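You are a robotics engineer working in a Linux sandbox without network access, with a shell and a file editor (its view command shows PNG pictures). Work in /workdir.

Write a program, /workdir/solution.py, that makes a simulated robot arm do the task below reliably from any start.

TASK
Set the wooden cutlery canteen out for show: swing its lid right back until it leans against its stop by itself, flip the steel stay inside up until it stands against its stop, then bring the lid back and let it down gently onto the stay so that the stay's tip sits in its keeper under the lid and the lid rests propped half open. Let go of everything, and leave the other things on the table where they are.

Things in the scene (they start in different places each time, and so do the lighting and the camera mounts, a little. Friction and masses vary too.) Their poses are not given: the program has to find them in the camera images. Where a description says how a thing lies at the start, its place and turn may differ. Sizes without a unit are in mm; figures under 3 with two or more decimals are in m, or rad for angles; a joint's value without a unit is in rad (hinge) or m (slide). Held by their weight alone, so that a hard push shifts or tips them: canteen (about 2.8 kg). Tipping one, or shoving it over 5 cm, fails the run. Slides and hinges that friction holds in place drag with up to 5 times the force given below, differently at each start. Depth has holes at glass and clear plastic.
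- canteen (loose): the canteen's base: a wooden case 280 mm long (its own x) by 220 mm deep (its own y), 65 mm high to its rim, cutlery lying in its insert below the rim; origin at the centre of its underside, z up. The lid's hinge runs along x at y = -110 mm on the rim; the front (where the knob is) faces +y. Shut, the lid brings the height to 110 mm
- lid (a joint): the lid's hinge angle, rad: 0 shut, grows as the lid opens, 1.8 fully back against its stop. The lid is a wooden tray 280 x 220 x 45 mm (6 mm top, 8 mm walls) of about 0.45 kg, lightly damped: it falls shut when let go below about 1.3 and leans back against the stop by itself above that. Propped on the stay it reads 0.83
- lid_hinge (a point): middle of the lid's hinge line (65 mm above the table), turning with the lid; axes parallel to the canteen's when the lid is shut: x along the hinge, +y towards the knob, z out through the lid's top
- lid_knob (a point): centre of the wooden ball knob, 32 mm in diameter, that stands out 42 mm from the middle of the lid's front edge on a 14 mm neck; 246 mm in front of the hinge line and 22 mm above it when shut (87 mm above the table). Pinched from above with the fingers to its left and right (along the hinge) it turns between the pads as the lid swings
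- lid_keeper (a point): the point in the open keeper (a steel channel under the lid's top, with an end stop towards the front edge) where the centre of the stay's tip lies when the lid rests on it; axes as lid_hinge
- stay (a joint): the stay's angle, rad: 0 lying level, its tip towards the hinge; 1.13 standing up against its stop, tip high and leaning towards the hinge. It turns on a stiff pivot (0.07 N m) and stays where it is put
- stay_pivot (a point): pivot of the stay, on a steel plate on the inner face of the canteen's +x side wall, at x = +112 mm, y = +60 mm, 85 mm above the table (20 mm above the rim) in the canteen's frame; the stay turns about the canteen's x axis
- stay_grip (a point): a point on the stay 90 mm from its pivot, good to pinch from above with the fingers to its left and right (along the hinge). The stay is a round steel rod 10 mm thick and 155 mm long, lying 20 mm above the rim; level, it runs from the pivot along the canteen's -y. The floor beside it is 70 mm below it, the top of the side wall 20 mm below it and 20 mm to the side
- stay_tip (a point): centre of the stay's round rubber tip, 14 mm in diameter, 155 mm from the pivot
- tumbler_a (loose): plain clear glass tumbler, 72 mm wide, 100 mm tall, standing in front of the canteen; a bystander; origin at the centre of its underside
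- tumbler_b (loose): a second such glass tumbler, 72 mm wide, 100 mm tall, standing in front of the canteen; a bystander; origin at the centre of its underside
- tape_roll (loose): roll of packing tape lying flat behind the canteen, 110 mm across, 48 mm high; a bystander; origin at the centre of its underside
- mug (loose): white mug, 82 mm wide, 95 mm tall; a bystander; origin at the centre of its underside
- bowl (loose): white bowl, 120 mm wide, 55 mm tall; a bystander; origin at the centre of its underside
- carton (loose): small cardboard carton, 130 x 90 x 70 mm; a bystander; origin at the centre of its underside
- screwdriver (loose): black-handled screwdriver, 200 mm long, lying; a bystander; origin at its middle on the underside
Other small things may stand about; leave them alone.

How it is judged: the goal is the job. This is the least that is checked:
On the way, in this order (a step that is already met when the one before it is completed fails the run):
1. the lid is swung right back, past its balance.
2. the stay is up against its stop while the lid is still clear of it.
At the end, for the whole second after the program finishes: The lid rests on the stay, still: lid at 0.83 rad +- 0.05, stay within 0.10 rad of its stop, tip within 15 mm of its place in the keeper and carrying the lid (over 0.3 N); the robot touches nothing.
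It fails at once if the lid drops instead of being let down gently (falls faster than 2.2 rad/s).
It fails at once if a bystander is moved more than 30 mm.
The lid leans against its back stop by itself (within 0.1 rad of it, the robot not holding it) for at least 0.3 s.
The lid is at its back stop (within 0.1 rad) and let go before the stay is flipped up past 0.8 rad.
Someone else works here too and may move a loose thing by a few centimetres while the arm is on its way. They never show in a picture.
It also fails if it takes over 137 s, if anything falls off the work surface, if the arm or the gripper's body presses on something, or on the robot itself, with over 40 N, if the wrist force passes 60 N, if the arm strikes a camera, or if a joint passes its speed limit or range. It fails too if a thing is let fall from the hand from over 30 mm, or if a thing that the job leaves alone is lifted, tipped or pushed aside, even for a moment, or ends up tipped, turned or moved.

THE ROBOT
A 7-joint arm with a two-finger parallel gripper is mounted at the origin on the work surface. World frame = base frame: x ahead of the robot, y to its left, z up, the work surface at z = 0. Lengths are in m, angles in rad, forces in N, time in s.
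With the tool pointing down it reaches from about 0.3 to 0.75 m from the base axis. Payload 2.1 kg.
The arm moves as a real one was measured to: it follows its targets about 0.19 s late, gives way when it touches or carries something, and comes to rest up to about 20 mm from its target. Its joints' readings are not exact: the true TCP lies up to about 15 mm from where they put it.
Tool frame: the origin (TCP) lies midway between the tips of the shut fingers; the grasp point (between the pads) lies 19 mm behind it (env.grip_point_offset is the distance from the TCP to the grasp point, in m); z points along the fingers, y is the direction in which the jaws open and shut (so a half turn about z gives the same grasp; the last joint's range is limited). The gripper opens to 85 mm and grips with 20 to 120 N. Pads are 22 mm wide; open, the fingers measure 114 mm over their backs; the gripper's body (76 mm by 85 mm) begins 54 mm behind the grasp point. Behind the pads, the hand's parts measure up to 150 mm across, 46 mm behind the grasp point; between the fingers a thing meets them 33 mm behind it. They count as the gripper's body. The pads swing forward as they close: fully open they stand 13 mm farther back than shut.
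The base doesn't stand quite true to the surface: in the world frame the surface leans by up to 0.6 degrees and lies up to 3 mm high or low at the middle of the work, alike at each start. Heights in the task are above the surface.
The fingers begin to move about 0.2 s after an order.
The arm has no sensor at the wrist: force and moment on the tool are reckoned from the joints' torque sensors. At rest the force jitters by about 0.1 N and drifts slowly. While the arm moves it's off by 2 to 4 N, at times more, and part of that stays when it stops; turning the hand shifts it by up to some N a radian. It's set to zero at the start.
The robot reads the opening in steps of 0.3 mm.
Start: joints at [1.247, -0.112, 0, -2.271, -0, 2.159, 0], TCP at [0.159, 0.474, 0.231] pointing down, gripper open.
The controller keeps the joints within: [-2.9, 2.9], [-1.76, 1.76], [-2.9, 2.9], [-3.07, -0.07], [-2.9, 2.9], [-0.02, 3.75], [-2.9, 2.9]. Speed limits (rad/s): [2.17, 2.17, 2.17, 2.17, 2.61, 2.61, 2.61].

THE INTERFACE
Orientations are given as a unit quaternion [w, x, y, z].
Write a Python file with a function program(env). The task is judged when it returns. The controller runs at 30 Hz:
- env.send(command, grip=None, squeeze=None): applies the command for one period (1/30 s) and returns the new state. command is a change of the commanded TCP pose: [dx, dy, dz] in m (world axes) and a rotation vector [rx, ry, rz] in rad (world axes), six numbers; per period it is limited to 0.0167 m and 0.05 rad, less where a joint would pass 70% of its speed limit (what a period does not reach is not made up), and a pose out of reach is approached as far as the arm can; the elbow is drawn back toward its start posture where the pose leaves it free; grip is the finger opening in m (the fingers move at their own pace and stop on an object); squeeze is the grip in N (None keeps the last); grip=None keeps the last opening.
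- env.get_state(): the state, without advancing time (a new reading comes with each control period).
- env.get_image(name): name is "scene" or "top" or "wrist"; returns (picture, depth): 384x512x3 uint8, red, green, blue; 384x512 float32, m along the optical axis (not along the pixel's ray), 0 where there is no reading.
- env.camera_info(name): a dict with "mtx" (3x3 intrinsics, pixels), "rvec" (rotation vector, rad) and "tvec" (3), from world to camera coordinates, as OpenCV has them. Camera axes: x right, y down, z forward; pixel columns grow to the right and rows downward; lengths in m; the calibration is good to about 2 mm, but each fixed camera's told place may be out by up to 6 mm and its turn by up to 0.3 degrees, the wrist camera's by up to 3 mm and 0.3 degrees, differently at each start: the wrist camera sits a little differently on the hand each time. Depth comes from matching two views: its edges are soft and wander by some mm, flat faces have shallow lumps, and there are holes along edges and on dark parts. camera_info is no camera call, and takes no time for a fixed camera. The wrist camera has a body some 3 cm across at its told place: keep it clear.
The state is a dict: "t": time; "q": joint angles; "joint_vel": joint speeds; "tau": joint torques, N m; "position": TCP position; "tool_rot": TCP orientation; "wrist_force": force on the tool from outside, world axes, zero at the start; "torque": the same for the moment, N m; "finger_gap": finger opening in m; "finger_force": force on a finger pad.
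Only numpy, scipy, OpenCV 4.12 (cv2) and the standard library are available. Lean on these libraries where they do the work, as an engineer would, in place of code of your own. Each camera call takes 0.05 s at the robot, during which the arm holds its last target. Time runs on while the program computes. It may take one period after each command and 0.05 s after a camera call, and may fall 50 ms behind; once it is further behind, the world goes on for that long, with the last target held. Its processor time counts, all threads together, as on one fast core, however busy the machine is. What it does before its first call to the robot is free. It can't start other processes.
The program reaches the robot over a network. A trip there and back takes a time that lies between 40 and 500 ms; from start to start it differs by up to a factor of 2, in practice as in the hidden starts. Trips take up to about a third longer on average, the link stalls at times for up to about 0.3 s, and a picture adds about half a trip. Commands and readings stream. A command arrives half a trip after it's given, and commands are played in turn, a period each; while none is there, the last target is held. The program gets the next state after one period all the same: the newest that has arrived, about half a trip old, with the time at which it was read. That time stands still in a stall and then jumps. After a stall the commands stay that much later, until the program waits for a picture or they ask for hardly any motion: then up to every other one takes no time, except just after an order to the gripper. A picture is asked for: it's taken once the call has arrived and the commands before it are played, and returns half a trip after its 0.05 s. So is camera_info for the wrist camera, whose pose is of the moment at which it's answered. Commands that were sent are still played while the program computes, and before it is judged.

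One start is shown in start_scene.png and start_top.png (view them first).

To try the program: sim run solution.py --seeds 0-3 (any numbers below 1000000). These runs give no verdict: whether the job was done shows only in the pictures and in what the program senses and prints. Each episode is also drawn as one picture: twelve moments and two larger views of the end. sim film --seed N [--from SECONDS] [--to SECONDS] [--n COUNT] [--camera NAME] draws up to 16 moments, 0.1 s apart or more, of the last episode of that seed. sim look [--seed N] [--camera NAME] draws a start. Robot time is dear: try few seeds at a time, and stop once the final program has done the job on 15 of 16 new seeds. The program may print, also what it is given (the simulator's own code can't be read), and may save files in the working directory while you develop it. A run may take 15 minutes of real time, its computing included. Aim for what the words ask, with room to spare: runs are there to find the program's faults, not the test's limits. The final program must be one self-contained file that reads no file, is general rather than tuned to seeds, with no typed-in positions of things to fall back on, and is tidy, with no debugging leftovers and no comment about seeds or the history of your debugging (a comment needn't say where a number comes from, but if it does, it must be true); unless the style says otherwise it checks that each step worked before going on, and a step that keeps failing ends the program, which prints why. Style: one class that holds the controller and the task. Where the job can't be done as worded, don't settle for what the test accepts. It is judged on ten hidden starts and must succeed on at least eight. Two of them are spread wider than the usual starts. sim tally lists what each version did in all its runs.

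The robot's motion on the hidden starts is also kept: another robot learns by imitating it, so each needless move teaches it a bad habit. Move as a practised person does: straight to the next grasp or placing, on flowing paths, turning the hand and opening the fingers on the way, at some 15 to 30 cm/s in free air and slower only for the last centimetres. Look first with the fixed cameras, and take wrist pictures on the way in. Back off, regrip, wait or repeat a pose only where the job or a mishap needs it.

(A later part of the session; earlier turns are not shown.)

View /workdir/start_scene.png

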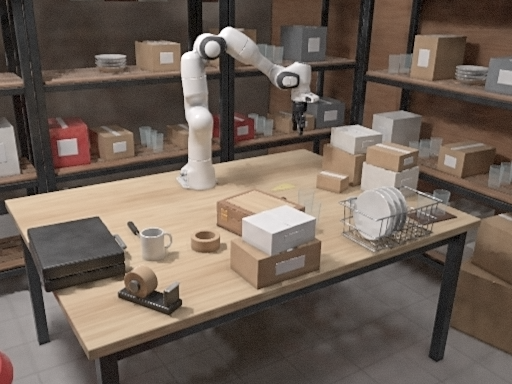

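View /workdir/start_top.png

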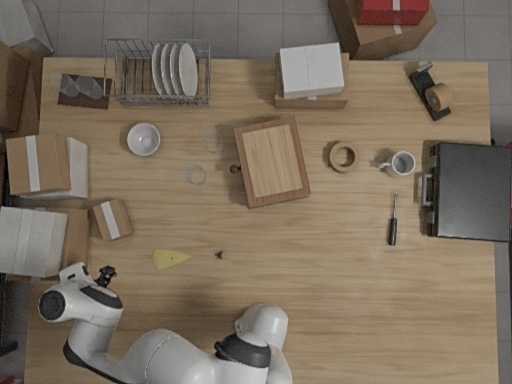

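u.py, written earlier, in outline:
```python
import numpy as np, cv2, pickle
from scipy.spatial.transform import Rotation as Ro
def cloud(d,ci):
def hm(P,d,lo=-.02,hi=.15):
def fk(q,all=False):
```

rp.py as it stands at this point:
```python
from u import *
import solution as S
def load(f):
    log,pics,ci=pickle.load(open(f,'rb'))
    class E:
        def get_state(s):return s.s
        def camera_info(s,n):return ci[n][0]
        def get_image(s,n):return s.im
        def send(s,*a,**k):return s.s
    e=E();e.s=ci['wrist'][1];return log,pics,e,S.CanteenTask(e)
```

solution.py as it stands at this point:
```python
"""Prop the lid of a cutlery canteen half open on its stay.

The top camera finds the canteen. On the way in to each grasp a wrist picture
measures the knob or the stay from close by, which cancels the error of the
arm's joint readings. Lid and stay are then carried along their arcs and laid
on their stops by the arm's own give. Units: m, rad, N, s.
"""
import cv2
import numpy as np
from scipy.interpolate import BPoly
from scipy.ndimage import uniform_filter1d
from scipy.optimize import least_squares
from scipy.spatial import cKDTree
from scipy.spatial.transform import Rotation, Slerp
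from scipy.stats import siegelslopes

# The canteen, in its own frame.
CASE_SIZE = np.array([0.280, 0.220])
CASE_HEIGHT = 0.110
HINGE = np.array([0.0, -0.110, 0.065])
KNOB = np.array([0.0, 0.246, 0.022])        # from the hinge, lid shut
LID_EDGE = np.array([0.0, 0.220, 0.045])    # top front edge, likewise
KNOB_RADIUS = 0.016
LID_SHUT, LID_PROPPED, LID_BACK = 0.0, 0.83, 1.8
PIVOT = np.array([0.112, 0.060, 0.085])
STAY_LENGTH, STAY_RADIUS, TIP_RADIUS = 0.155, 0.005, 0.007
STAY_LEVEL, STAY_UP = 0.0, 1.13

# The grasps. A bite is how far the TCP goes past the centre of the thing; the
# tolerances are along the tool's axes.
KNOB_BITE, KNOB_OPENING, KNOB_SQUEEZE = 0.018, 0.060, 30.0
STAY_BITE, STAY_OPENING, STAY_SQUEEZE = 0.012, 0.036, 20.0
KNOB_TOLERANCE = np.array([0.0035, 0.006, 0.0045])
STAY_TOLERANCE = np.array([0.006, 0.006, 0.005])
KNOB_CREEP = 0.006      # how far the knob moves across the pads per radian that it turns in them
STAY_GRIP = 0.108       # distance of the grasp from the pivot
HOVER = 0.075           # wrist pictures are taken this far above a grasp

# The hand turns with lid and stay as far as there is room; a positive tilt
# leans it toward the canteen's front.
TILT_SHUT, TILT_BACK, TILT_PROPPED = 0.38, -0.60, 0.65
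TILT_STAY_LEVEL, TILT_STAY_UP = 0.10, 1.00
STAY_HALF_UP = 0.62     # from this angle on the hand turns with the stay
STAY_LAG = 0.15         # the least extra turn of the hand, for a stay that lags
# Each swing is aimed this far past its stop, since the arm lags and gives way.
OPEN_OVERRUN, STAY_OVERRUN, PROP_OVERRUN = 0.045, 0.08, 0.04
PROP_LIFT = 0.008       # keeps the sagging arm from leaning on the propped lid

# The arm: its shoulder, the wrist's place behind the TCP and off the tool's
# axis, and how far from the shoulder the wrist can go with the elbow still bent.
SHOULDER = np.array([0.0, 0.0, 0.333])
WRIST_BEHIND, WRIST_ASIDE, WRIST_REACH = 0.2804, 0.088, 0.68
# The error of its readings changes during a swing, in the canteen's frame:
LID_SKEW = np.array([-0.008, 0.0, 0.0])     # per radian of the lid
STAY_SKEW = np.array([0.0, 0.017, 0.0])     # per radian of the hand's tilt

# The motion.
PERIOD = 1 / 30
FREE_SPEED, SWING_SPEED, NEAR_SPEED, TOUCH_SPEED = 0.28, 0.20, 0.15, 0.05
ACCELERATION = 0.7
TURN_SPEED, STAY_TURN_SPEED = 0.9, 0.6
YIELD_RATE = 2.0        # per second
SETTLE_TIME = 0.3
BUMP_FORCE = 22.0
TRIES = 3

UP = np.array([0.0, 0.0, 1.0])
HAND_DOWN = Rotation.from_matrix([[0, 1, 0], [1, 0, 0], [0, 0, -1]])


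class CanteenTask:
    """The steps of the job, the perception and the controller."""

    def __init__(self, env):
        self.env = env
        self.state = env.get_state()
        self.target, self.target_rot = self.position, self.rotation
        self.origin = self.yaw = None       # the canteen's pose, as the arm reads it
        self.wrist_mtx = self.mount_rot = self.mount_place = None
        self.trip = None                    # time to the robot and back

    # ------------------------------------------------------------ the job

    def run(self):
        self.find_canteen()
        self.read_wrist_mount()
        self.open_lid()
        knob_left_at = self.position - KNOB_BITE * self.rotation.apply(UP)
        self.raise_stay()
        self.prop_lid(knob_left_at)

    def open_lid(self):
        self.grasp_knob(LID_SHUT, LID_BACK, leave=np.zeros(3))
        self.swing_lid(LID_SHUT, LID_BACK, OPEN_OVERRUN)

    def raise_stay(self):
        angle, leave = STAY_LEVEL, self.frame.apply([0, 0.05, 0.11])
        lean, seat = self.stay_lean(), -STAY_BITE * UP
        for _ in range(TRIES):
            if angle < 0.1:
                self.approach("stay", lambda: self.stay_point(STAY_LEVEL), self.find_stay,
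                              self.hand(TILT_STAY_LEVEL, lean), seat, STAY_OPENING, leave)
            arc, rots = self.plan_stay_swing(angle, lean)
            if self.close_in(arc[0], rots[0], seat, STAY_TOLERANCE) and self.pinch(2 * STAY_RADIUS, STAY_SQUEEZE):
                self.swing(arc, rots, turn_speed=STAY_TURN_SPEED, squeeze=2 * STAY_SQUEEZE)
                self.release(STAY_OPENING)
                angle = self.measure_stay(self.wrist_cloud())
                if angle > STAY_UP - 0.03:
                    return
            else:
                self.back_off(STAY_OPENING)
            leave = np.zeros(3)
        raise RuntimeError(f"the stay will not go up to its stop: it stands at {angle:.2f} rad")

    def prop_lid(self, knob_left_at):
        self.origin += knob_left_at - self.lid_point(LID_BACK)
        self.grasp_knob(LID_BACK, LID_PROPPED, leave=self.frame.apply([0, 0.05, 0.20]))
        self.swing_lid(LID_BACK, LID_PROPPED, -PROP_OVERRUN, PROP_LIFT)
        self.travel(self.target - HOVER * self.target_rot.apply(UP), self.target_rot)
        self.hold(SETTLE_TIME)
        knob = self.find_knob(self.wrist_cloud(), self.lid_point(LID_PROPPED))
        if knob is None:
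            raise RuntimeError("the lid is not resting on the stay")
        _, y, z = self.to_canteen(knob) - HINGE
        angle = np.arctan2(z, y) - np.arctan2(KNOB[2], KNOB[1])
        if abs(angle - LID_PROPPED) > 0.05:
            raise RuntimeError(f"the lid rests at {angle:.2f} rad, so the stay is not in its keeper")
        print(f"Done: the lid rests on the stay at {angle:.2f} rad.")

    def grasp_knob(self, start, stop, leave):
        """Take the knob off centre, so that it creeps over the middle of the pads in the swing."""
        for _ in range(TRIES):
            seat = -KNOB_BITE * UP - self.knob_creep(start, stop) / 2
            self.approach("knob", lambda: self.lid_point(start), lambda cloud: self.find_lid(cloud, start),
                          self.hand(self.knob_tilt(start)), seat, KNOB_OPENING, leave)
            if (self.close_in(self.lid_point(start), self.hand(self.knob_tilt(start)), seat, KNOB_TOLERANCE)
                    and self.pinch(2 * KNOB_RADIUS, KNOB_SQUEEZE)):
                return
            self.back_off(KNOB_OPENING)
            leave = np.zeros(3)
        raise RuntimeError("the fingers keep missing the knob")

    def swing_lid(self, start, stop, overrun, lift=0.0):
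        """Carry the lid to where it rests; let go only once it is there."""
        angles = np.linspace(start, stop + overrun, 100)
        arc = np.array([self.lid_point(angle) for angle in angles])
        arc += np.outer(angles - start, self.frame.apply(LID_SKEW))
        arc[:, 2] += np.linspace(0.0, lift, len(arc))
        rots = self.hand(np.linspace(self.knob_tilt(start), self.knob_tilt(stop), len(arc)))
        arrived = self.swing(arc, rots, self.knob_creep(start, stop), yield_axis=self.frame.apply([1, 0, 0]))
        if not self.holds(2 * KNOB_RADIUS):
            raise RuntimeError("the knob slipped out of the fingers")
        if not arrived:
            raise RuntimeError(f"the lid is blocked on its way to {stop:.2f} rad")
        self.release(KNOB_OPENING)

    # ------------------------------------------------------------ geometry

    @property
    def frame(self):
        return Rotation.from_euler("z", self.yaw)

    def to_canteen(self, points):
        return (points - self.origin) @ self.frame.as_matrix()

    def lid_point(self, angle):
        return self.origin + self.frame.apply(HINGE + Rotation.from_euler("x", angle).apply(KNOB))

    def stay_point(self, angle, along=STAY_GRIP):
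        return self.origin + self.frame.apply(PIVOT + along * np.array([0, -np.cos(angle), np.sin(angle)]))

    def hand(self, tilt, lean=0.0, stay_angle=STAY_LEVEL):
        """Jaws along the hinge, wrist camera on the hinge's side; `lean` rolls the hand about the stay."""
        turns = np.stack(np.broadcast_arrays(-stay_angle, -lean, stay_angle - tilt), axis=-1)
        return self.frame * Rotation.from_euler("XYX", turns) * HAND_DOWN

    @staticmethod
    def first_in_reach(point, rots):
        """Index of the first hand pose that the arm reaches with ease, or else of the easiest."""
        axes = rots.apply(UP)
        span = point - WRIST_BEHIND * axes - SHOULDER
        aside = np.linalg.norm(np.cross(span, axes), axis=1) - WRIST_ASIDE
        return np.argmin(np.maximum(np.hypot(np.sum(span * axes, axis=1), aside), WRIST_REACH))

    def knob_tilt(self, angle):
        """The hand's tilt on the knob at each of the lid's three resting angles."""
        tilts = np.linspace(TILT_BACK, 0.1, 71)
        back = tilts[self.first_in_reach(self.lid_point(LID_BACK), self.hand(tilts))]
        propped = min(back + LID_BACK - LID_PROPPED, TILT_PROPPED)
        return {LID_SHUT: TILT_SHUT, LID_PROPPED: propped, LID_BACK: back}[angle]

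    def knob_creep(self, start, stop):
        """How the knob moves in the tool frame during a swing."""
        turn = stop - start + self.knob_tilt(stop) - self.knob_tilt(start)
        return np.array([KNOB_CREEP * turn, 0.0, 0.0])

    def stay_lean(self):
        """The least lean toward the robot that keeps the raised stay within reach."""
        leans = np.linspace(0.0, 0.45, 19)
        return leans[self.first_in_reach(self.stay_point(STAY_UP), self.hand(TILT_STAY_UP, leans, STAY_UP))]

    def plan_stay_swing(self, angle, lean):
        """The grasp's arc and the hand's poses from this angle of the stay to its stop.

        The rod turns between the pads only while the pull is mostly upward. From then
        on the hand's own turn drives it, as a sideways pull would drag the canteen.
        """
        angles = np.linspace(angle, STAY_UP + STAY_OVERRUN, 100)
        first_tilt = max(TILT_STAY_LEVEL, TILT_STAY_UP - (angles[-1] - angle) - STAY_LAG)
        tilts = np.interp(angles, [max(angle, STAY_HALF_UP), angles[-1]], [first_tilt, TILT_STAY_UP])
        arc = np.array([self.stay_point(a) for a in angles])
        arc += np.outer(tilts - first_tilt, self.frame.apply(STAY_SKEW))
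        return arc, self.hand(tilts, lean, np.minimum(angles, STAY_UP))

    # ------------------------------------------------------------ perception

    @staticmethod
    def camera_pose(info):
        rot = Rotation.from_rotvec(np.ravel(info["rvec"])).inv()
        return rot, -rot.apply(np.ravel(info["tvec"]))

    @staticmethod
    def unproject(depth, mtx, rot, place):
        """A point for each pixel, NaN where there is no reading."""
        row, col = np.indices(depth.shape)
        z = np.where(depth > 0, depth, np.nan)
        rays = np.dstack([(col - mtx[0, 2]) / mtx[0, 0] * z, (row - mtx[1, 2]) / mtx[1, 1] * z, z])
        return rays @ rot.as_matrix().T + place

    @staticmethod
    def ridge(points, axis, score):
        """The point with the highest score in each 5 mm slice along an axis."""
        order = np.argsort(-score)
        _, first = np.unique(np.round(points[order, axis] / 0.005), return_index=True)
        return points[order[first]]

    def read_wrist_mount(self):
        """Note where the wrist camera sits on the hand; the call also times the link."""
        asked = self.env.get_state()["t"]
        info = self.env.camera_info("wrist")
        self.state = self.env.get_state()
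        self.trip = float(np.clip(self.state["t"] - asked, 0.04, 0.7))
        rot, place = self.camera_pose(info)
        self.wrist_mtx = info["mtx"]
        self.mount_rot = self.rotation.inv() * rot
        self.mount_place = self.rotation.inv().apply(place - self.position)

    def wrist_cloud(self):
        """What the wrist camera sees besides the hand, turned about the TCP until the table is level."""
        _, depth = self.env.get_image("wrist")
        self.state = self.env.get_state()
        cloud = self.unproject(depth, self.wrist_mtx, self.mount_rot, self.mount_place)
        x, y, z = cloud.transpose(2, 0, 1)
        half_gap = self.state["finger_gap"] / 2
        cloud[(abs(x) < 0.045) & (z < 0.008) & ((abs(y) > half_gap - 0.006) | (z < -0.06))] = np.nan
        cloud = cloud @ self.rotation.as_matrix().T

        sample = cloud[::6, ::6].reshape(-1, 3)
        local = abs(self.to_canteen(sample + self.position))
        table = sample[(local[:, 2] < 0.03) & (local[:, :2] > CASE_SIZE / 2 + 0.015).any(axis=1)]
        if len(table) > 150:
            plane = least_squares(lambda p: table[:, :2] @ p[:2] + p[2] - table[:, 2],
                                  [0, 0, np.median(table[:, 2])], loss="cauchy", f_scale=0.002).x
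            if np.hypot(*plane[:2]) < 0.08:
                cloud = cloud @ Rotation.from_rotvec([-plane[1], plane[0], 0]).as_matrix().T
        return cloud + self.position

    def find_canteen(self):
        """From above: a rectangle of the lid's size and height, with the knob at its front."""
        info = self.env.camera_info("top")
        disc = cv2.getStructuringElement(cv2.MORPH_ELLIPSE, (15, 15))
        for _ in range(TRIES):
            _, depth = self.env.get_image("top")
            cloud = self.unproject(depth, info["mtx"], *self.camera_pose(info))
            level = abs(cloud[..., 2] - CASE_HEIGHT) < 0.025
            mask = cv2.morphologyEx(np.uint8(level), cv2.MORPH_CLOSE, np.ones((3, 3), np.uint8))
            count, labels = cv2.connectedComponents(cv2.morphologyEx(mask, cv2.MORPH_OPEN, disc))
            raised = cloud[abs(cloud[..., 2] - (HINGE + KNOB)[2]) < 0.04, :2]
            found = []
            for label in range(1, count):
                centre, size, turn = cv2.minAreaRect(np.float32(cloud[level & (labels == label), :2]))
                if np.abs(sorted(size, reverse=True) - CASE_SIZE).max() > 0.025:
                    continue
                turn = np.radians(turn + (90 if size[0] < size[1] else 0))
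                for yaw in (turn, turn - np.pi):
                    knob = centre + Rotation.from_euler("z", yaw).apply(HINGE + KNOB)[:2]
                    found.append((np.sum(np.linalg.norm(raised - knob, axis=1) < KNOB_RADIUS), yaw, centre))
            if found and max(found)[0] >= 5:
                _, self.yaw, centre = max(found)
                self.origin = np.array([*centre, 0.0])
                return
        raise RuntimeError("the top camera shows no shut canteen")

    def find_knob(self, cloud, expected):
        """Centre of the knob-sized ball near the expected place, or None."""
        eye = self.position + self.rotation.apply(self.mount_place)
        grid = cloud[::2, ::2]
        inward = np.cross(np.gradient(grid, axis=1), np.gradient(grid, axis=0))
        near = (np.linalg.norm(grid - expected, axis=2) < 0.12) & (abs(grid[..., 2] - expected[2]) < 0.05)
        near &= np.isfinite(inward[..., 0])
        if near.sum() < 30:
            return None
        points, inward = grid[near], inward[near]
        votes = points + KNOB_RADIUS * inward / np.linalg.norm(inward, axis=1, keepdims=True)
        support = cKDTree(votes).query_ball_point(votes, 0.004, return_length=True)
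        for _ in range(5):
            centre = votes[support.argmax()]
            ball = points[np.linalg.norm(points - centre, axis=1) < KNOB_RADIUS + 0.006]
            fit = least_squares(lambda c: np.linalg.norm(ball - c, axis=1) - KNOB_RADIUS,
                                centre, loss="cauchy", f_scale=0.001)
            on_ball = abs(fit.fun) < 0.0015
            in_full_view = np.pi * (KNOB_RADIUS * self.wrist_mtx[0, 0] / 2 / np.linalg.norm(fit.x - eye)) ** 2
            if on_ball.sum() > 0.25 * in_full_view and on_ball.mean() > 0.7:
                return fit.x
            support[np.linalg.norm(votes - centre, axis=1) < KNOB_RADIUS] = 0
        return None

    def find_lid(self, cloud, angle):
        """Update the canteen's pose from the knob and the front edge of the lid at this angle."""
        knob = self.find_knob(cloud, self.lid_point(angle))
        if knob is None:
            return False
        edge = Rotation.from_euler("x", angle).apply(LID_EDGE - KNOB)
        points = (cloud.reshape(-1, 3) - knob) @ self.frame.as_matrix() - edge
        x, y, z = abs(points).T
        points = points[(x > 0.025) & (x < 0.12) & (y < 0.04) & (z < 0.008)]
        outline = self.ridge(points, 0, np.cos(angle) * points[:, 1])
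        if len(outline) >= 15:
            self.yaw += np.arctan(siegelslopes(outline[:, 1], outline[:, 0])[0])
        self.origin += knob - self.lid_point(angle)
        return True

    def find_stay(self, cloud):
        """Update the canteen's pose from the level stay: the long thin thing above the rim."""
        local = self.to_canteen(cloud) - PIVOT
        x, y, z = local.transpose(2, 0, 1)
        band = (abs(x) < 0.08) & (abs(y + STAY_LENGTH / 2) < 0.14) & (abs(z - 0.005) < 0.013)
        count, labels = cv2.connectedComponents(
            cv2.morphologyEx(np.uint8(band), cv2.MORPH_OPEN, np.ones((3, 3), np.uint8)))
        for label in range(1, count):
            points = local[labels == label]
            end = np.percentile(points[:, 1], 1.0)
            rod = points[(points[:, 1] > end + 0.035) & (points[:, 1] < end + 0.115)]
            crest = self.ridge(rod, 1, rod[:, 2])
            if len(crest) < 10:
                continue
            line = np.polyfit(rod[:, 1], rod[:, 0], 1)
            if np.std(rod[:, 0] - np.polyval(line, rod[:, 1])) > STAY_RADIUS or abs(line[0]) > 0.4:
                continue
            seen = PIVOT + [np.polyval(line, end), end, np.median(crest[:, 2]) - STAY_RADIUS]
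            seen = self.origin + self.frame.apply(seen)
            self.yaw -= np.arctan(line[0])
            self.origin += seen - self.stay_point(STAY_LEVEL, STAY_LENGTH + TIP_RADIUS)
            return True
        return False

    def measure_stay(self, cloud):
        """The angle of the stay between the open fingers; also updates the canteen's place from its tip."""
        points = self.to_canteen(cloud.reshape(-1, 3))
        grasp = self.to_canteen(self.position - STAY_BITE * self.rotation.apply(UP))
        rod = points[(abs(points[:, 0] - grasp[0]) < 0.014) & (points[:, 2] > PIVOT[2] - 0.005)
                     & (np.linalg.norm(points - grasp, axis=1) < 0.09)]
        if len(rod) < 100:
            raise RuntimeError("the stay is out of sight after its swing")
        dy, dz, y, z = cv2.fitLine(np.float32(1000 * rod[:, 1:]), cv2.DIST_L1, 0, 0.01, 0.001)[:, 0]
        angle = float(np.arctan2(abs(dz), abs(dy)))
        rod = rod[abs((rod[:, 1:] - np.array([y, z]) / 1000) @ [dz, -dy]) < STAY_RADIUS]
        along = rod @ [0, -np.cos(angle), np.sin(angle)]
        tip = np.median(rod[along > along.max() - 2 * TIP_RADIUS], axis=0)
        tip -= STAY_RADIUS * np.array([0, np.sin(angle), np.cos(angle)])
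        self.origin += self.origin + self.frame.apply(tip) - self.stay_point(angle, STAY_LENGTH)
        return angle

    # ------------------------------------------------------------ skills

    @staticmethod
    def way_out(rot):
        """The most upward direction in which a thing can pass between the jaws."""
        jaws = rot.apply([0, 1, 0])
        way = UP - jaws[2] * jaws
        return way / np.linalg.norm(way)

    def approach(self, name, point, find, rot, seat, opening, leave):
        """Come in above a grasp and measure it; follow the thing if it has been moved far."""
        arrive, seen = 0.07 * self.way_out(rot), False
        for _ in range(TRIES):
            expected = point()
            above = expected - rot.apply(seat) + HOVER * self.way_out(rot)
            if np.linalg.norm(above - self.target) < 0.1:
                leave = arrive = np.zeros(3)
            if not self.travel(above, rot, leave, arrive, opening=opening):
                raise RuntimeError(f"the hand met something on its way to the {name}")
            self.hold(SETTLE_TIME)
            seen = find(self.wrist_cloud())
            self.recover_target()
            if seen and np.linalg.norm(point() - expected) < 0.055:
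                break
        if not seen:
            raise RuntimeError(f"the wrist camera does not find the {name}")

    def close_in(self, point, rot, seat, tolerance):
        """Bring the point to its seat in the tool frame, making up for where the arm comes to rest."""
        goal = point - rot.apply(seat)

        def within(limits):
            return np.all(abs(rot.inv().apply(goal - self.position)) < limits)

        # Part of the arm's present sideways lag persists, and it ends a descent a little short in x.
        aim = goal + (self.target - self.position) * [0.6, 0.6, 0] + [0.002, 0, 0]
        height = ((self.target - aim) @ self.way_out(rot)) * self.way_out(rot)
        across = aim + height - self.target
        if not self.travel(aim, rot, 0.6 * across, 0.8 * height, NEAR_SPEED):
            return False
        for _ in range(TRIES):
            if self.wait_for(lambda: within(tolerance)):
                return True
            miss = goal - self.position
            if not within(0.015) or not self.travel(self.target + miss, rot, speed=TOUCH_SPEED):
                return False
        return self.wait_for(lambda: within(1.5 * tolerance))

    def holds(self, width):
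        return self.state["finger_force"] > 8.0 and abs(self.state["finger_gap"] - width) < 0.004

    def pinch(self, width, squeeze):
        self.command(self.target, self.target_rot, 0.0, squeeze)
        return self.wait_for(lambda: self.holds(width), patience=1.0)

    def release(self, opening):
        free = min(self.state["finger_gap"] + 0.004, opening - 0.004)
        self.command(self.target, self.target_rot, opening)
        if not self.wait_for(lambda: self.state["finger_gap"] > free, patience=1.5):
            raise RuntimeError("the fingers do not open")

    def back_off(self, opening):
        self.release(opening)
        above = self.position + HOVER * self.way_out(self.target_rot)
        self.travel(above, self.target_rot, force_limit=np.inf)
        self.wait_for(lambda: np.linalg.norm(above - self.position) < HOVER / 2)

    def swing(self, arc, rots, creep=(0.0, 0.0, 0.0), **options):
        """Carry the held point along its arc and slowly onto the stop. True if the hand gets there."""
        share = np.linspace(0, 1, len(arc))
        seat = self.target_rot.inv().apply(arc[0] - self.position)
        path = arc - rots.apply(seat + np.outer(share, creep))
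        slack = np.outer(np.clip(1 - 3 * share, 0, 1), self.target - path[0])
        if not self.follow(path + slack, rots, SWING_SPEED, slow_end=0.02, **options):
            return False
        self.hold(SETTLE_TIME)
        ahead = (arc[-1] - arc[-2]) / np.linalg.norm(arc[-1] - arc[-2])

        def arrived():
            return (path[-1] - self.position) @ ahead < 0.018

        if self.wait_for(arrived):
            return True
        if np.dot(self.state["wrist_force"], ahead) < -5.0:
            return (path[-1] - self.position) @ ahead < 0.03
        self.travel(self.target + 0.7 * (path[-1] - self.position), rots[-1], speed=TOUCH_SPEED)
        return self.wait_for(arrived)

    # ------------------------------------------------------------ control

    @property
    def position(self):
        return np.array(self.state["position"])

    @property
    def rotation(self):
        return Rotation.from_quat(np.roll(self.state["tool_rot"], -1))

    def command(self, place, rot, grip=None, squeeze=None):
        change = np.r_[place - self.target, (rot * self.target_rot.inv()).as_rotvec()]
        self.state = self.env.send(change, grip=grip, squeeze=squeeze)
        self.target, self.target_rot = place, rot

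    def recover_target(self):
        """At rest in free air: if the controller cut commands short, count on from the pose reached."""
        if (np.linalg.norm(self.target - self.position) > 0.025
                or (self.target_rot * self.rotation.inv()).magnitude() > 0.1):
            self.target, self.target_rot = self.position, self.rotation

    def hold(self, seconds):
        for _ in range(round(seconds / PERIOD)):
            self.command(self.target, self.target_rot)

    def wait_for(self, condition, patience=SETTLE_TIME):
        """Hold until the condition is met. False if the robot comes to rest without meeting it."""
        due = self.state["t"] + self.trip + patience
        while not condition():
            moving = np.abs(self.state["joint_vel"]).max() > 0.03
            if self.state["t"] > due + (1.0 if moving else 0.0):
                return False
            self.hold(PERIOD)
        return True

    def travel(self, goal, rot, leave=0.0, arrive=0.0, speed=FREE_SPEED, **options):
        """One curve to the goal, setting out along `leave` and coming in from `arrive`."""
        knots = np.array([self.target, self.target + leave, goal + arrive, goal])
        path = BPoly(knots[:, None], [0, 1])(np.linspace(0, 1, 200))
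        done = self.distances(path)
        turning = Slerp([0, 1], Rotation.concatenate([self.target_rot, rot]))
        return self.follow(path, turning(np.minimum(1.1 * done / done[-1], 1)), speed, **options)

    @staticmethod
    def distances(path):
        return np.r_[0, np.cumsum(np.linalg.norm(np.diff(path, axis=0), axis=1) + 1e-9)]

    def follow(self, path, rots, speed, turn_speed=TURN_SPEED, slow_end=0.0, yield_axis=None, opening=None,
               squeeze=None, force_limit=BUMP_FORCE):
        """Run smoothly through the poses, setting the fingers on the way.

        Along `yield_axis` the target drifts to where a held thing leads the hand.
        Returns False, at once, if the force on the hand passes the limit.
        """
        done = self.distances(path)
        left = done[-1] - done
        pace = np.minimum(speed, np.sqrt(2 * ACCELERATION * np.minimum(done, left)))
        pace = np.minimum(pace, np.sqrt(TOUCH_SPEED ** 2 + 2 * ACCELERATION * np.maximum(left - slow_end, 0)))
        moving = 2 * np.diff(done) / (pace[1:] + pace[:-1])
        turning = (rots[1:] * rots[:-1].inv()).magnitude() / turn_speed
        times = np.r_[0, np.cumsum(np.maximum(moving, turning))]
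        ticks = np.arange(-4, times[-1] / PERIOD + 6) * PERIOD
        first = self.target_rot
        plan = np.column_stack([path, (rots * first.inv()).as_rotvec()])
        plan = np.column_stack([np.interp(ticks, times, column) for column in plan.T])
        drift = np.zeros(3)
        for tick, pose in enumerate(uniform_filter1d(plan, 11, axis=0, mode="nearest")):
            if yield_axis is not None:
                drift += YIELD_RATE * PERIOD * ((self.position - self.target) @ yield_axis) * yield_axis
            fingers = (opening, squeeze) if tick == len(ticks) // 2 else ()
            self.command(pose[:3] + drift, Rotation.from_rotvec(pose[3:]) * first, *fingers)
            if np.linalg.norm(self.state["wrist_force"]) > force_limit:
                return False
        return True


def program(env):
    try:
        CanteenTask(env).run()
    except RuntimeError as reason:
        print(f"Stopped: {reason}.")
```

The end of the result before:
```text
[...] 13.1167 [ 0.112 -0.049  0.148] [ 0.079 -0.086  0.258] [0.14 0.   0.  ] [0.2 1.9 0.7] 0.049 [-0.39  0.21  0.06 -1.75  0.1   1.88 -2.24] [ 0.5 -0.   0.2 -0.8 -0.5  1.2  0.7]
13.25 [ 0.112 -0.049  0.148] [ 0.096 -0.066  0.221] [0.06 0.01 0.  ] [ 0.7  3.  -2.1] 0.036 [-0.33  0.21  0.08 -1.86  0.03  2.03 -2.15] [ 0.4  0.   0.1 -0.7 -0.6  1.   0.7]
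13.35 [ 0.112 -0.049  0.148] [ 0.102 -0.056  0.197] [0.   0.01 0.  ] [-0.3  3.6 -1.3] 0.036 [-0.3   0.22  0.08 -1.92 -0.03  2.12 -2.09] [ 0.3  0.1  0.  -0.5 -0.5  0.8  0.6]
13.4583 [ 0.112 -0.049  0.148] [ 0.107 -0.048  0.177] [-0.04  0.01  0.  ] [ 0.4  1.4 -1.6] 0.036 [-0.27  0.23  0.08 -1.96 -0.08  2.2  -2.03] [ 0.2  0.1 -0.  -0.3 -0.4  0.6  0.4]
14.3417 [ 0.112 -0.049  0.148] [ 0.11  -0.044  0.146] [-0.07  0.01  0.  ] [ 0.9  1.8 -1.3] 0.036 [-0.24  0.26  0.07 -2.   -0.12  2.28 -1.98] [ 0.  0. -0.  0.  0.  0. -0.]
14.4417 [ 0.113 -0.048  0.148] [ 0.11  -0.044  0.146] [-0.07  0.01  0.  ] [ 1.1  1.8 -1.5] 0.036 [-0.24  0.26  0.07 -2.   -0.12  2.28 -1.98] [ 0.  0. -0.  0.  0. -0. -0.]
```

```bash
cd /workdir; cat > cl.py <<'E'
from u import *
import solution as S
from scipy.interpolate import BPoly
k=S.CanteenTask.__new__(S.CanteenTask);k.origin=np.zeros(3);k.yaw=0.
def grid(*r):return np.stack(np.meshgrid(*[np.linspace(a,b,5) for a,b in r]),-1).reshape(-1,3)
def hand(g):
    f=np.vstack([grid((-.011,.011),(g/2,g/2+.0145),(-.05,-.002)),grid((-.02,.02),(g/2,.075),(-.11,-.055)),grid((-.038,.038),(0,.043),(-.16,-.073)),grid((-.05,.05),(0,.05),(-.3,-.17))]);return np.vstack([f,f*[1,-1,1]])
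def box(P,lo,hi):return np.linalg.norm(np.maximum(np.maximum(lo-P,P-hi),0),axis=1)
def lid(P):
    Q=Ro.from_euler('x',-1.8).apply(P-S.HINGE);return box(Q,np.array([-.14,0,0]),np.array([.14,.22,.045])).min()
def knob(P):return np.linalg.norm(P-k.lid_point(1.8),axis=1).min()-.016
ROD=np.array([k.stay_point(1.13,a) for a in np.linspace(0,.155,60)])
def stay(P):return np.linalg.norm(P[:,None]-ROD,axis=2).min()-.006
def run(p0,R0,p1,R1,leave,arr,g0,g1,up):
    leave=np.array(leave);arrive=arr*k.way_out(R1)
    path=BPoly(np.array([p0,p0+.6*leave,p0+leave,p1+arrive,p1])[:,None],[0,1])(np.linspace(0,1,100));d=k.distances(path)
    R=S.Slerp([0,1],Ro.concatenate([R0,R1]))(np.minimum(1.1*d/d[-1],1));o=[]
    for p,r,s in zip(path,R,d/d[-1]):
        H=p+r.apply(hand(g0 if s<.55 else g1));c=p+r.apply([[-.075,0,-.1436]])
        o.append([knob(H),lid(H) if s>.08 else 1,stay(H) if up else 1,min(lid(c),knob(c))-.015])
    print(leave,arr,'knob,lid,stay,cam',(np.min(o,0)*1e3).round(0),'len %.3f top %.3f'%(d[-1],path[:,2].max()))
for back,lean in((-.6,0),(0,0),(-.6,.4)):
    print('back',back,'lean',lean)
    R0=k.hand(back);p0=k.lid_point(1.8)+R0.apply([-.003,0,.02]);R1=k.hand(.1,lean);p1=k.stay_point(0)+R1.apply([0,0,.012])+.075*k.way_out(R1)
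    for L in([0,.05,.11],[0,0,.10],[0,.02,.12],[0,.03,.13]):run(p0,R0,p1,R1,L,.10,.06,.036,0)
    print(' cam at grasp',lid(k.stay_point(0)+R1.apply([[-.075,0,-.13]]))-.015)
    R2=k.hand(1.,lean,1.13);p2=k.stay_point(1.13)+R2.apply([0,0,.012]);p3=p0+[0,0,.075]
    for L in([0,.05,.2],[0,.03,.13],[0,.02,.15],[0,.04,.12]):run(p2,R2,p3,R0,L,.07,.036,.06,1)
E
python3 cl.py
```

```text
back -0.6 lean 0
[0.   0.05 0.11] 0.1 knob,lid,stay,cam [  14.   26. 1000.   39.] len 0.316 top 0.335
[0.  0.  0.1] 0.1 knob,lid,stay,cam [  14.   30. 1000.   39.] len 0.307 top 0.330
[0.   0.02 0.12] 0.1 knob,lid,stay,cam [  14.   30. 1000.   39.] len 0.324 top 0.341
[0.   0.03 0.13] 0.1 knob,lid,stay,cam [  14.   29. 1000.   39.] len 0.333 top 0.346
 cam at grasp 0.02097773212400922
[0.   0.05 0.2 ] 0.07 knob,lid,stay,cam [ 44.  77.  12. 158.] len 0.391 top 0.387
[0.   0.03 0.13] 0.07 knob,lid,stay,cam [ 44.  77.  12. 156.] len 0.349 top 0.376
[0.   0.02 0.15] 0.07 knob,lid,stay,cam [ 44.  77.  12. 158.] len 0.353 top 0.378
[0.   0.04 0.12] 0.07 knob,lid,stay,cam [ 44.  77.  12. 153.] len 0.350 top 0.375
back 0 lean 0
[0.   0.05 0.11] 0.1 knob,lid,stay,cam [  14.   28. 1000.   39.] len 0.321 top 0.334
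[0.  0.  0.1] 0.1 knob,lid,stay,cam [  14.   31. 1000.   39.] len 0.313 top 0.328
[0.   0.02 0.12] 0.1 knob,lid,stay,cam [  14.   32. 1000.   39.] len 0.329 top 0.339
[0.   0.03 0.13] 0.1 knob,lid,stay,cam [  14.   31. 1000.   39.] len 0.337 top 0.344
 cam at grasp 0.02097773212400922
[0.   0.05 0.2 ] 0.07 knob,lid,stay,cam [ 48.  80.  12. 182.] len 0.399 top 0.385
[0.   0.03 0.13] 0.07 knob,lid,stay,cam [ 48.  80.  12. 182.] len 0.357 top 0.374
[0.   0.02 0.15] 0.07 knob,lid,stay,cam [ 48.  80.  12. 182.] len 0.361 top 0.377
[0.   0.04 0.12] 0.07 knob,lid,stay,cam [ 48.  80.  12. 182.] len 0.357 top 0.373
back -0.6 lean 0.4
[0.   0.05 0.11] 0.1 knob,lid,stay,cam [  14.   23. 1000.   35.] len 0.305 top 0.334
[0.  0.  0.1] 0.1 knob,lid,stay,cam [  14.   27. 1000.   32.] len 0.296 top 0.328
[0.   0.02 0.12] 0.1 knob,lid,stay,cam [  14.   28. 1000.   35.] len 0.312 top 0.339
[0.   0.03 0.13] 0.1 knob,lid,stay,cam [  14.   28. 1000.   35.] len 0.322 top 0.345
 cam at grasp 0.018523527025672303
[0.   0.05 0.2 ] 0.07 knob,lid,stay,cam [ 44.  77.   6. 158.] len 0.393 top 0.387
[0.   0.03 0.13] 0.07 knob,lid,stay,cam [ 44.  77.   6. 155.] len 0.351 top 0.376
[0.   0.02 0.15] 0.07 knob,lid,stay,cam [ 44.  77.   6. 158.] len 0.356 top 0.378
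[0.   0.04 0.12] 0.07 knob,lid,stay,cam [ 44.  77.   6. 153.] len 0.352 top 0.375
```

```bash
cd /workdir; python3 - <<'E'
s=open('solution.py').read()
def rep(a,b):
    global s
    assert s.count(a)==1,a;s=s.replace(a,b)
rep("[0, 0.05, 0.11]","[0, 0.02, 0.13]");rep("[0, 0.05, 0.20]","[0, 0.03, 0.16]")
rep("[self.target, self.target + leave, goal","[self.target, self.target + 0.6 * leave, self.target + leave, goal")
rep("rot, 0.6 * across, 0.8","rot, across, 0.8")
rep("        arrive, seen = 0.07 * self.way_out(rot), False\n","        leave, arrive, seen = self.between_jaws(leave, self.target_rot), 0.08 * self.way_out(rot), False\n")
i=s.index("    @staticmethod\n    def way_out");j=s.index("    def approach")
s=s[:i]+'''    @staticmethod
    def between_jaws(move, rot):
        """The part of a move that keeps a thing midway between the jaws."""
        jaws = rot.apply([0, 1, 0])
        return move - (move @ jaws) * jaws

    def way_out(self, rot):
        way = self.between_jaws(UP, rot)
        return way / np.linalg.norm(way)

'''+s[j:]
open('solution.py','w').write(s)
from rp import *
log,pics,e,k=load('d/r_25058.pkl');P=cloud(pics[0][1][1],e.camera_info('top')).reshape(-1,3);print(pics[1][3])
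for y in np.arange(-.3,.6,.1):
    m=(abs(P[:,1]-y)<.05)&(P[:,0]>.55)&(P[:,2]>.125)&(P[:,2]<.5)
    if m.any():print(round(y,1),P[m,0].min(),P[m,2].max())
E
cat > inj.txt <<'E'
_fc=CanteenTask.find_canteen
def _f(s): _fc(s);s.origin+=[.03,-.035,0];s.yaw+=.15
CanteenTask.find_canteen=_f
_fl=CanteenTask.find_lid;_n=[0]
def _g(s,c,a):
    r=_fl(s,c,a);_n[0]+=1
    if _n[0]==1:s.origin+=s.frame.apply([0,-.032,0])
    return r
CanteenTask.find_lid=_g
_rs=CanteenTask.raise_stay
def _h(s): s.origin+=[-.025,.03,0];_rs(s)
CanteenTask.raise_stay=_h
E
cat solution.py harness.txt > dev.py; sim run dev.py --seeds 14; cat inj.txt >> dev.py;  sim run dev.py --seeds 3
```

```text
[0.5895 0.0246 0.    ]
-0.3 0.8150592358644045 0.19375364885949617
-0.2 0.8035736204645502 0.1966845522087333
-0.1 0.7989828855771541 0.2000652516472541
0.3 0.7907511185465079 0.18814772769139892
0.4 0.8015999395426159 0.1842091953490331
seed 14: ran (34.57 s, 0.17 s of it while the program computed)
  peaks (forces smoothed over 0.04 s; joint_speed as a share of its limit): {'wrist_N': 7.23, 'joint_speed': 0.64}
  printed:
      4.6 find_lid True (array([ 0.0011, -0.0075,  0.0098]), 0.039)
      7.2 pinch True (array([-0.0031, -0.0001, -0.0186]), 0.030527)
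     11.4 release [-2.   1.   1.3] 0.0302
     14.5 find_stay True (array([-0.0089, -0.0029,  0.0037]), -0.004)
     17.0 pinch True (array([-0.0008, -0.0019, -0.014 ]), 0.008917999999999999)
     20.6 release [ 3.2 -7.9 -7.4] 0.0082
     21.4 measure_stay 1.1403639316558838 (array([ 0.0035,  0.0173, -0.0021]), 'lean 0.00 back -0.60')
     25.1 find_lid True (array([0.0094, 0.01  , 0.0014]), 0.066)
     27.6 pinch True (array([ 0.0019, -0.0027, -0.0193]), 0.030184)
     30.9 release [-0.6  1.4 -1.8] 0.0302
    Done: the lid rests on the stay at 0.83 rad.
    d/r_18524.pkl trip 0.44170000000000004 pose [ 0.4505 -0.1149  0.0056] 0.3686170060710867 t 33.075
seed 14 drawn, picture: /workdir/pics/film_32_14.png
1 run
seed 3: ran (38.02 s, 0.18 s of it while the program computed)
  peaks (forces smoothed over 0.04 s; joint_speed as a share of its limit): {'wrist_N': 28.39, 'joint_speed': 0.56}
  printed:
      4.6 find_lid True (array([0.0061, 0.0427, 0.0106]), -0.148)
      7.2 release [-9.8  2.7 24.9] 0.06
     10.1 find_lid True (array([0.0073, 0.0307, 0.0004]), -0.05)
     12.6 pinch True (array([-0.0054, -0.0002, -0.0175]), 0.030184)
     16.9 release [-1.6 -2.1 -2.3] 0.0302
     19.8 find_stay True (array([ 0.0143, -0.0367,  0.0031]), -0.007)
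     22.2 pinch True (array([-0.0014, -0.0001, -0.0127]), 0.008917999999999999)
     25.5 release [ 1.3 -4.5 -3.2] 0.0079
     26.0 measure_stay 1.1426360607147217 (array([0.0021, 0.019 , 0.0011]), 'lean 0.00 back -0.40')
     29.1 find_lid True (array([0.012 , 0.0107, 0.0001]), 0.075)
     31.6 pinch True (array([ 0.0021, -0.0028, -0.0204]), 0.030527)
     34.6 release [-3.5 -1.   1.4] 0.0302
    Done: the lid rests on the stay at 0.82 rad.
    d/r_2718.pkl trip 0.3 pose [ 0.5343 -0.1215  0.0067] 0.22379733356355497 t 36.4667
seed 3 drawn, picture: /workdir/pics/film_33_3.png
1 run
```

```bash
cd /workdir; python3 - <<'E'
from rp import *
P=[]
for f in('d/r_18524.pkl','d/r_2718.pkl'):
    log,pics,e,k=load(f);t=[l[2]['t'] for l in log]
    P+=[('qd',t,[l[2]['joint_vel'] for l in log]),('F',t,np.clip([l[2]['wrist_force'] for l in log],-12,12)),('err',t,np.clip([(l[2]['position']-l[0])*1e3 for l in log],-20,20))]
plot(P)
E
```

View /workdir/m.png

```bash
cd /workdir; sed -n 1,200p solution.py; awk 'length>118' solution.py
```

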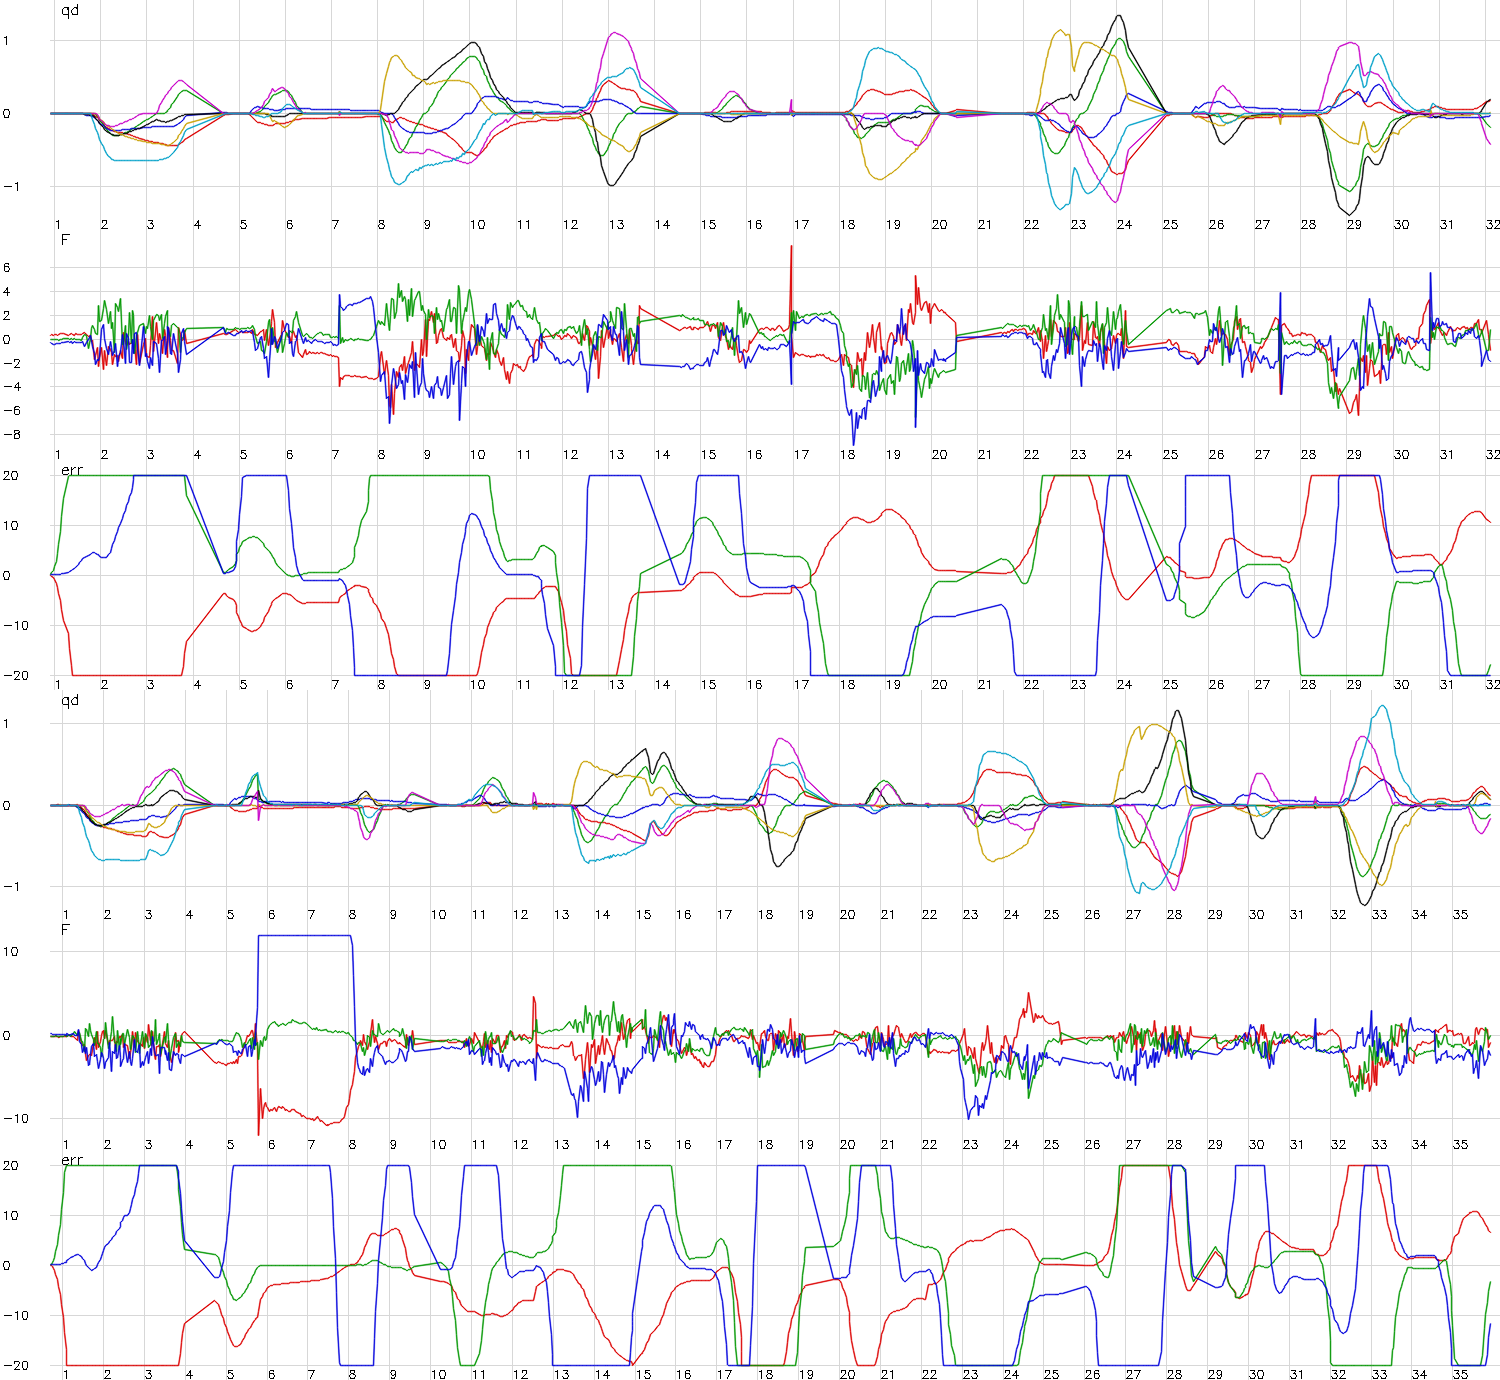

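```text
"""Prop the lid of a cutlery canteen half open on its stay.

The top camera finds the canteen. On the way in to each grasp a wrist picture
measures the knob or the stay from close by, which cancels the error of the
arm's joint readings. Lid and stay are then carried along their arcs and laid
on their stops by the arm's own give. Units: m, rad, N, s.
"""
import cv2
import numpy as np
from scipy.interpolate import BPoly
from scipy.ndimage import uniform_filter1d
from scipy.optimize import least_squares
from scipy.spatial import cKDTree
from scipy.spatial.transform import Rotation, Slerp
from scipy.stats import siegelslopes

# The canteen, in its own frame.
CASE_SIZE = np.array([0.280, 0.220])
CASE_HEIGHT = 0.110
HINGE = np.array([0.0, -0.110, 0.065])
KNOB = np.array([0.0, 0.246, 0.022])        # from the hinge, lid shut
LID_EDGE = np.array([0.0, 0.220, 0.045])    # top front edge, likewise
KNOB_RADIUS = 0.016
LID_SHUT, LID_PROPPED, LID_BACK = 0.0, 0.83, 1.8
PIVOT = np.array([0.112, 0.060, 0.085])
STAY_LENGTH, STAY_RADIUS, TIP_RADIUS = 0.155, 0.005, 0.007
STAY_LEVEL, STAY_UP = 0.0, 1.13

# The grasps. A bite is how far the TCP goes past the centre of the thing; the
# tolerances are along the tool's axes.
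KNOB_BITE, KNOB_OPENING, KNOB_SQUEEZE = 0.018, 0.060, 30.0
STAY_BITE, STAY_OPENING, STAY_SQUEEZE = 0.012, 0.036, 20.0
KNOB_TOLERANCE = np.array([0.0035, 0.006, 0.0045])
STAY_TOLERANCE = np.array([0.006, 0.006, 0.005])
KNOB_CREEP = 0.006      # how far the knob moves across the pads per radian that it turns in them
STAY_GRIP = 0.108       # distance of the grasp from the pivot
HOVER = 0.075           # wrist pictures are taken this far above a grasp

# The hand turns with lid and stay as far as there is room; a positive tilt
# leans it toward the canteen's front.
TILT_SHUT, TILT_BACK, TILT_PROPPED = 0.38, -0.60, 0.65
TILT_STAY_LEVEL, TILT_STAY_UP = 0.10, 1.00
STAY_HALF_UP = 0.62     # from this angle on the hand turns with the stay
STAY_LAG = 0.15         # the least extra turn of the hand, for a stay that lags
# Each swing is aimed this far past its stop, since the arm lags and gives way.
OPEN_OVERRUN, STAY_OVERRUN, PROP_OVERRUN = 0.045, 0.08, 0.04
PROP_LIFT = 0.008       # keeps the sagging arm from leaning on the propped lid

# The arm: its shoulder, the wrist's place behind the TCP and off the tool's
# axis, and how far from the shoulder the wrist can go with the elbow still bent.
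SHOULDER = np.array([0.0, 0.0, 0.333])
WRIST_BEHIND, WRIST_ASIDE, WRIST_REACH = 0.2804, 0.088, 0.68
# The error of its readings changes during a swing, in the canteen's frame:
LID_SKEW = np.array([-0.008, 0.0, 0.0])     # per radian of the lid
STAY_SKEW = np.array([0.0, 0.017, 0.0])     # per radian of the hand's tilt

# The motion.
PERIOD = 1 / 30
FREE_SPEED, SWING_SPEED, NEAR_SPEED, TOUCH_SPEED = 0.28, 0.20, 0.15, 0.05
ACCELERATION = 0.7
TURN_SPEED, STAY_TURN_SPEED = 0.9, 0.6
YIELD_RATE = 2.0        # per second
SETTLE_TIME = 0.3
BUMP_FORCE = 22.0
TRIES = 3

UP = np.array([0.0, 0.0, 1.0])
HAND_DOWN = Rotation.from_matrix([[0, 1, 0], [1, 0, 0], [0, 0, -1]])


class CanteenTask:
    """The steps of the job, the perception and the controller."""

    def __init__(self, env):
        self.env = env
        self.state = env.get_state()
        self.target, self.target_rot = self.position, self.rotation
        self.origin = self.yaw = None       # the canteen's pose, as the arm reads it
        self.wrist_mtx = self.mount_rot = self.mount_place = None
        self.trip = None                    # time to the robot and back

    # ------------------------------------------------------------ the job

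    def run(self):
        self.find_canteen()
        self.read_wrist_mount()
        self.open_lid()
        knob_left_at = self.position - KNOB_BITE * self.rotation.apply(UP)
        self.raise_stay()
        self.prop_lid(knob_left_at)

    def open_lid(self):
        self.grasp_knob(LID_SHUT, LID_BACK, leave=np.zeros(3))
        self.swing_lid(LID_SHUT, LID_BACK, OPEN_OVERRUN)

    def raise_stay(self):
        angle, leave = STAY_LEVEL, self.frame.apply([0, 0.02, 0.13])
        lean, seat = self.stay_lean(), -STAY_BITE * UP
        for _ in range(TRIES):
            if angle < 0.1:
                self.approach("stay", lambda: self.stay_point(STAY_LEVEL), self.find_stay,
                              self.hand(TILT_STAY_LEVEL, lean), seat, STAY_OPENING, leave)
            arc, rots = self.plan_stay_swing(angle, lean)
            if self.close_in(arc[0], rots[0], seat, STAY_TOLERANCE) and self.pinch(2 * STAY_RADIUS, STAY_SQUEEZE):
                self.swing(arc, rots, turn_speed=STAY_TURN_SPEED, squeeze=2 * STAY_SQUEEZE)
                self.release(STAY_OPENING)
                angle = self.measure_stay(self.wrist_cloud())
                if angle > STAY_UP - 0.03:
                    return
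            else:
                self.back_off(STAY_OPENING)
            leave = np.zeros(3)
        raise RuntimeError(f"the stay will not go up to its stop: it stands at {angle:.2f} rad")

    def prop_lid(self, knob_left_at):
        self.origin += knob_left_at - self.lid_point(LID_BACK)
        self.grasp_knob(LID_BACK, LID_PROPPED, leave=self.frame.apply([0, 0.03, 0.16]))
        self.swing_lid(LID_BACK, LID_PROPPED, -PROP_OVERRUN, PROP_LIFT)
        self.travel(self.target - HOVER * self.target_rot.apply(UP), self.target_rot)
        self.hold(SETTLE_TIME)
        knob = self.find_knob(self.wrist_cloud(), self.lid_point(LID_PROPPED))
        if knob is None:
            raise RuntimeError("the lid is not resting on the stay")
        _, y, z = self.to_canteen(knob) - HINGE
        angle = np.arctan2(z, y) - np.arctan2(KNOB[2], KNOB[1])
        if abs(angle - LID_PROPPED) > 0.05:
            raise RuntimeError(f"the lid rests at {angle:.2f} rad, so the stay is not in its keeper")
        print(f"Done: the lid rests on the stay at {angle:.2f} rad.")

    def grasp_knob(self, start, stop, leave):
        """Take the knob off centre, so that it creeps over the middle of the pads in the swing."""
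        for _ in range(TRIES):
            seat = -KNOB_BITE * UP - self.knob_creep(start, stop) / 2
            self.approach("knob", lambda: self.lid_point(start), lambda cloud: self.find_lid(cloud, start),
                          self.hand(self.knob_tilt(start)), seat, KNOB_OPENING, leave)
            if (self.close_in(self.lid_point(start), self.hand(self.knob_tilt(start)), seat, KNOB_TOLERANCE)
                    and self.pinch(2 * KNOB_RADIUS, KNOB_SQUEEZE)):
                return
            self.back_off(KNOB_OPENING)
            leave = np.zeros(3)
        raise RuntimeError("the fingers keep missing the knob")

    def swing_lid(self, start, stop, overrun, lift=0.0):
        """Carry the lid to where it rests; let go only once it is there."""
        angles = np.linspace(start, stop + overrun, 100)
        arc = np.array([self.lid_point(angle) for angle in angles])
        arc += np.outer(angles - start, self.frame.apply(LID_SKEW))
        arc[:, 2] += np.linspace(0.0, lift, len(arc))
        rots = self.hand(np.linspace(self.knob_tilt(start), self.knob_tilt(stop), len(arc)))
        arrived = self.swing(arc, rots, self.knob_creep(start, stop), yield_axis=self.frame.apply([1, 0, 0]))
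        if not self.holds(2 * KNOB_RADIUS):
            raise RuntimeError("the knob slipped out of the fingers")
        if not arrived:
            raise RuntimeError(f"the lid is blocked on its way to {stop:.2f} rad")
        self.release(KNOB_OPENING)

    # ------------------------------------------------------------ geometry

    @property
    def frame(self):
        return Rotation.from_euler("z", self.yaw)

    def to_canteen(self, points):
        return (points - self.origin) @ self.frame.as_matrix()

    def lid_point(self, angle):
        return self.origin + self.frame.apply(HINGE + Rotation.from_euler("x", angle).apply(KNOB))

    def stay_point(self, angle, along=STAY_GRIP):
        return self.origin + self.frame.apply(PIVOT + along * np.array([0, -np.cos(angle), np.sin(angle)]))

    def hand(self, tilt, lean=0.0, stay_angle=STAY_LEVEL):
        """Jaws along the hinge, wrist camera on the hinge's side; `lean` rolls the hand about the stay."""
        turns = np.stack(np.broadcast_arrays(-stay_angle, -lean, stay_angle - tilt), axis=-1)
        return self.frame * Rotation.from_euler("XYX", turns) * HAND_DOWN

    @staticmethod
    def first_in_reach(point, rots):
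        """Index of the first hand pose that the arm reaches with ease, or else of the easiest."""
        axes = rots.apply(UP)
        span = point - WRIST_BEHIND * axes - SHOULDER
        aside = np.linalg.norm(np.cross(span, axes), axis=1) - WRIST_ASIDE
        return np.argmin(np.maximum(np.hypot(np.sum(span * axes, axis=1), aside), WRIST_REACH))

    def knob_tilt(self, angle):
        """The hand's tilt on the knob at each of the lid's three resting angles."""
        tilts = np.linspace(TILT_BACK, 0.1, 71)
        back = tilts[self.first_in_reach(self.lid_point(LID_BACK), self.hand(tilts))]
        propped = min(back + LID_BACK - LID_PROPPED, TILT_PROPPED)
        return {LID_SHUT: TILT_SHUT, LID_PROPPED: propped, LID_BACK: back}[angle]

    def knob_creep(self, start, stop):
        """How the knob moves in the tool frame during a swing."""
        turn = stop - start + self.knob_tilt(stop) - self.knob_tilt(start)
        return np.array([KNOB_CREEP * turn, 0.0, 0.0])

    def stay_lean(self):
        """The least lean toward the robot that keeps the raised stay within reach."""
        leans = np.linspace(0.0, 0.45, 19)
        return leans[self.first_in_reach(self.stay_point(STAY_UP), self.hand(TILT_STAY_UP, leans, STAY_UP))]
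```

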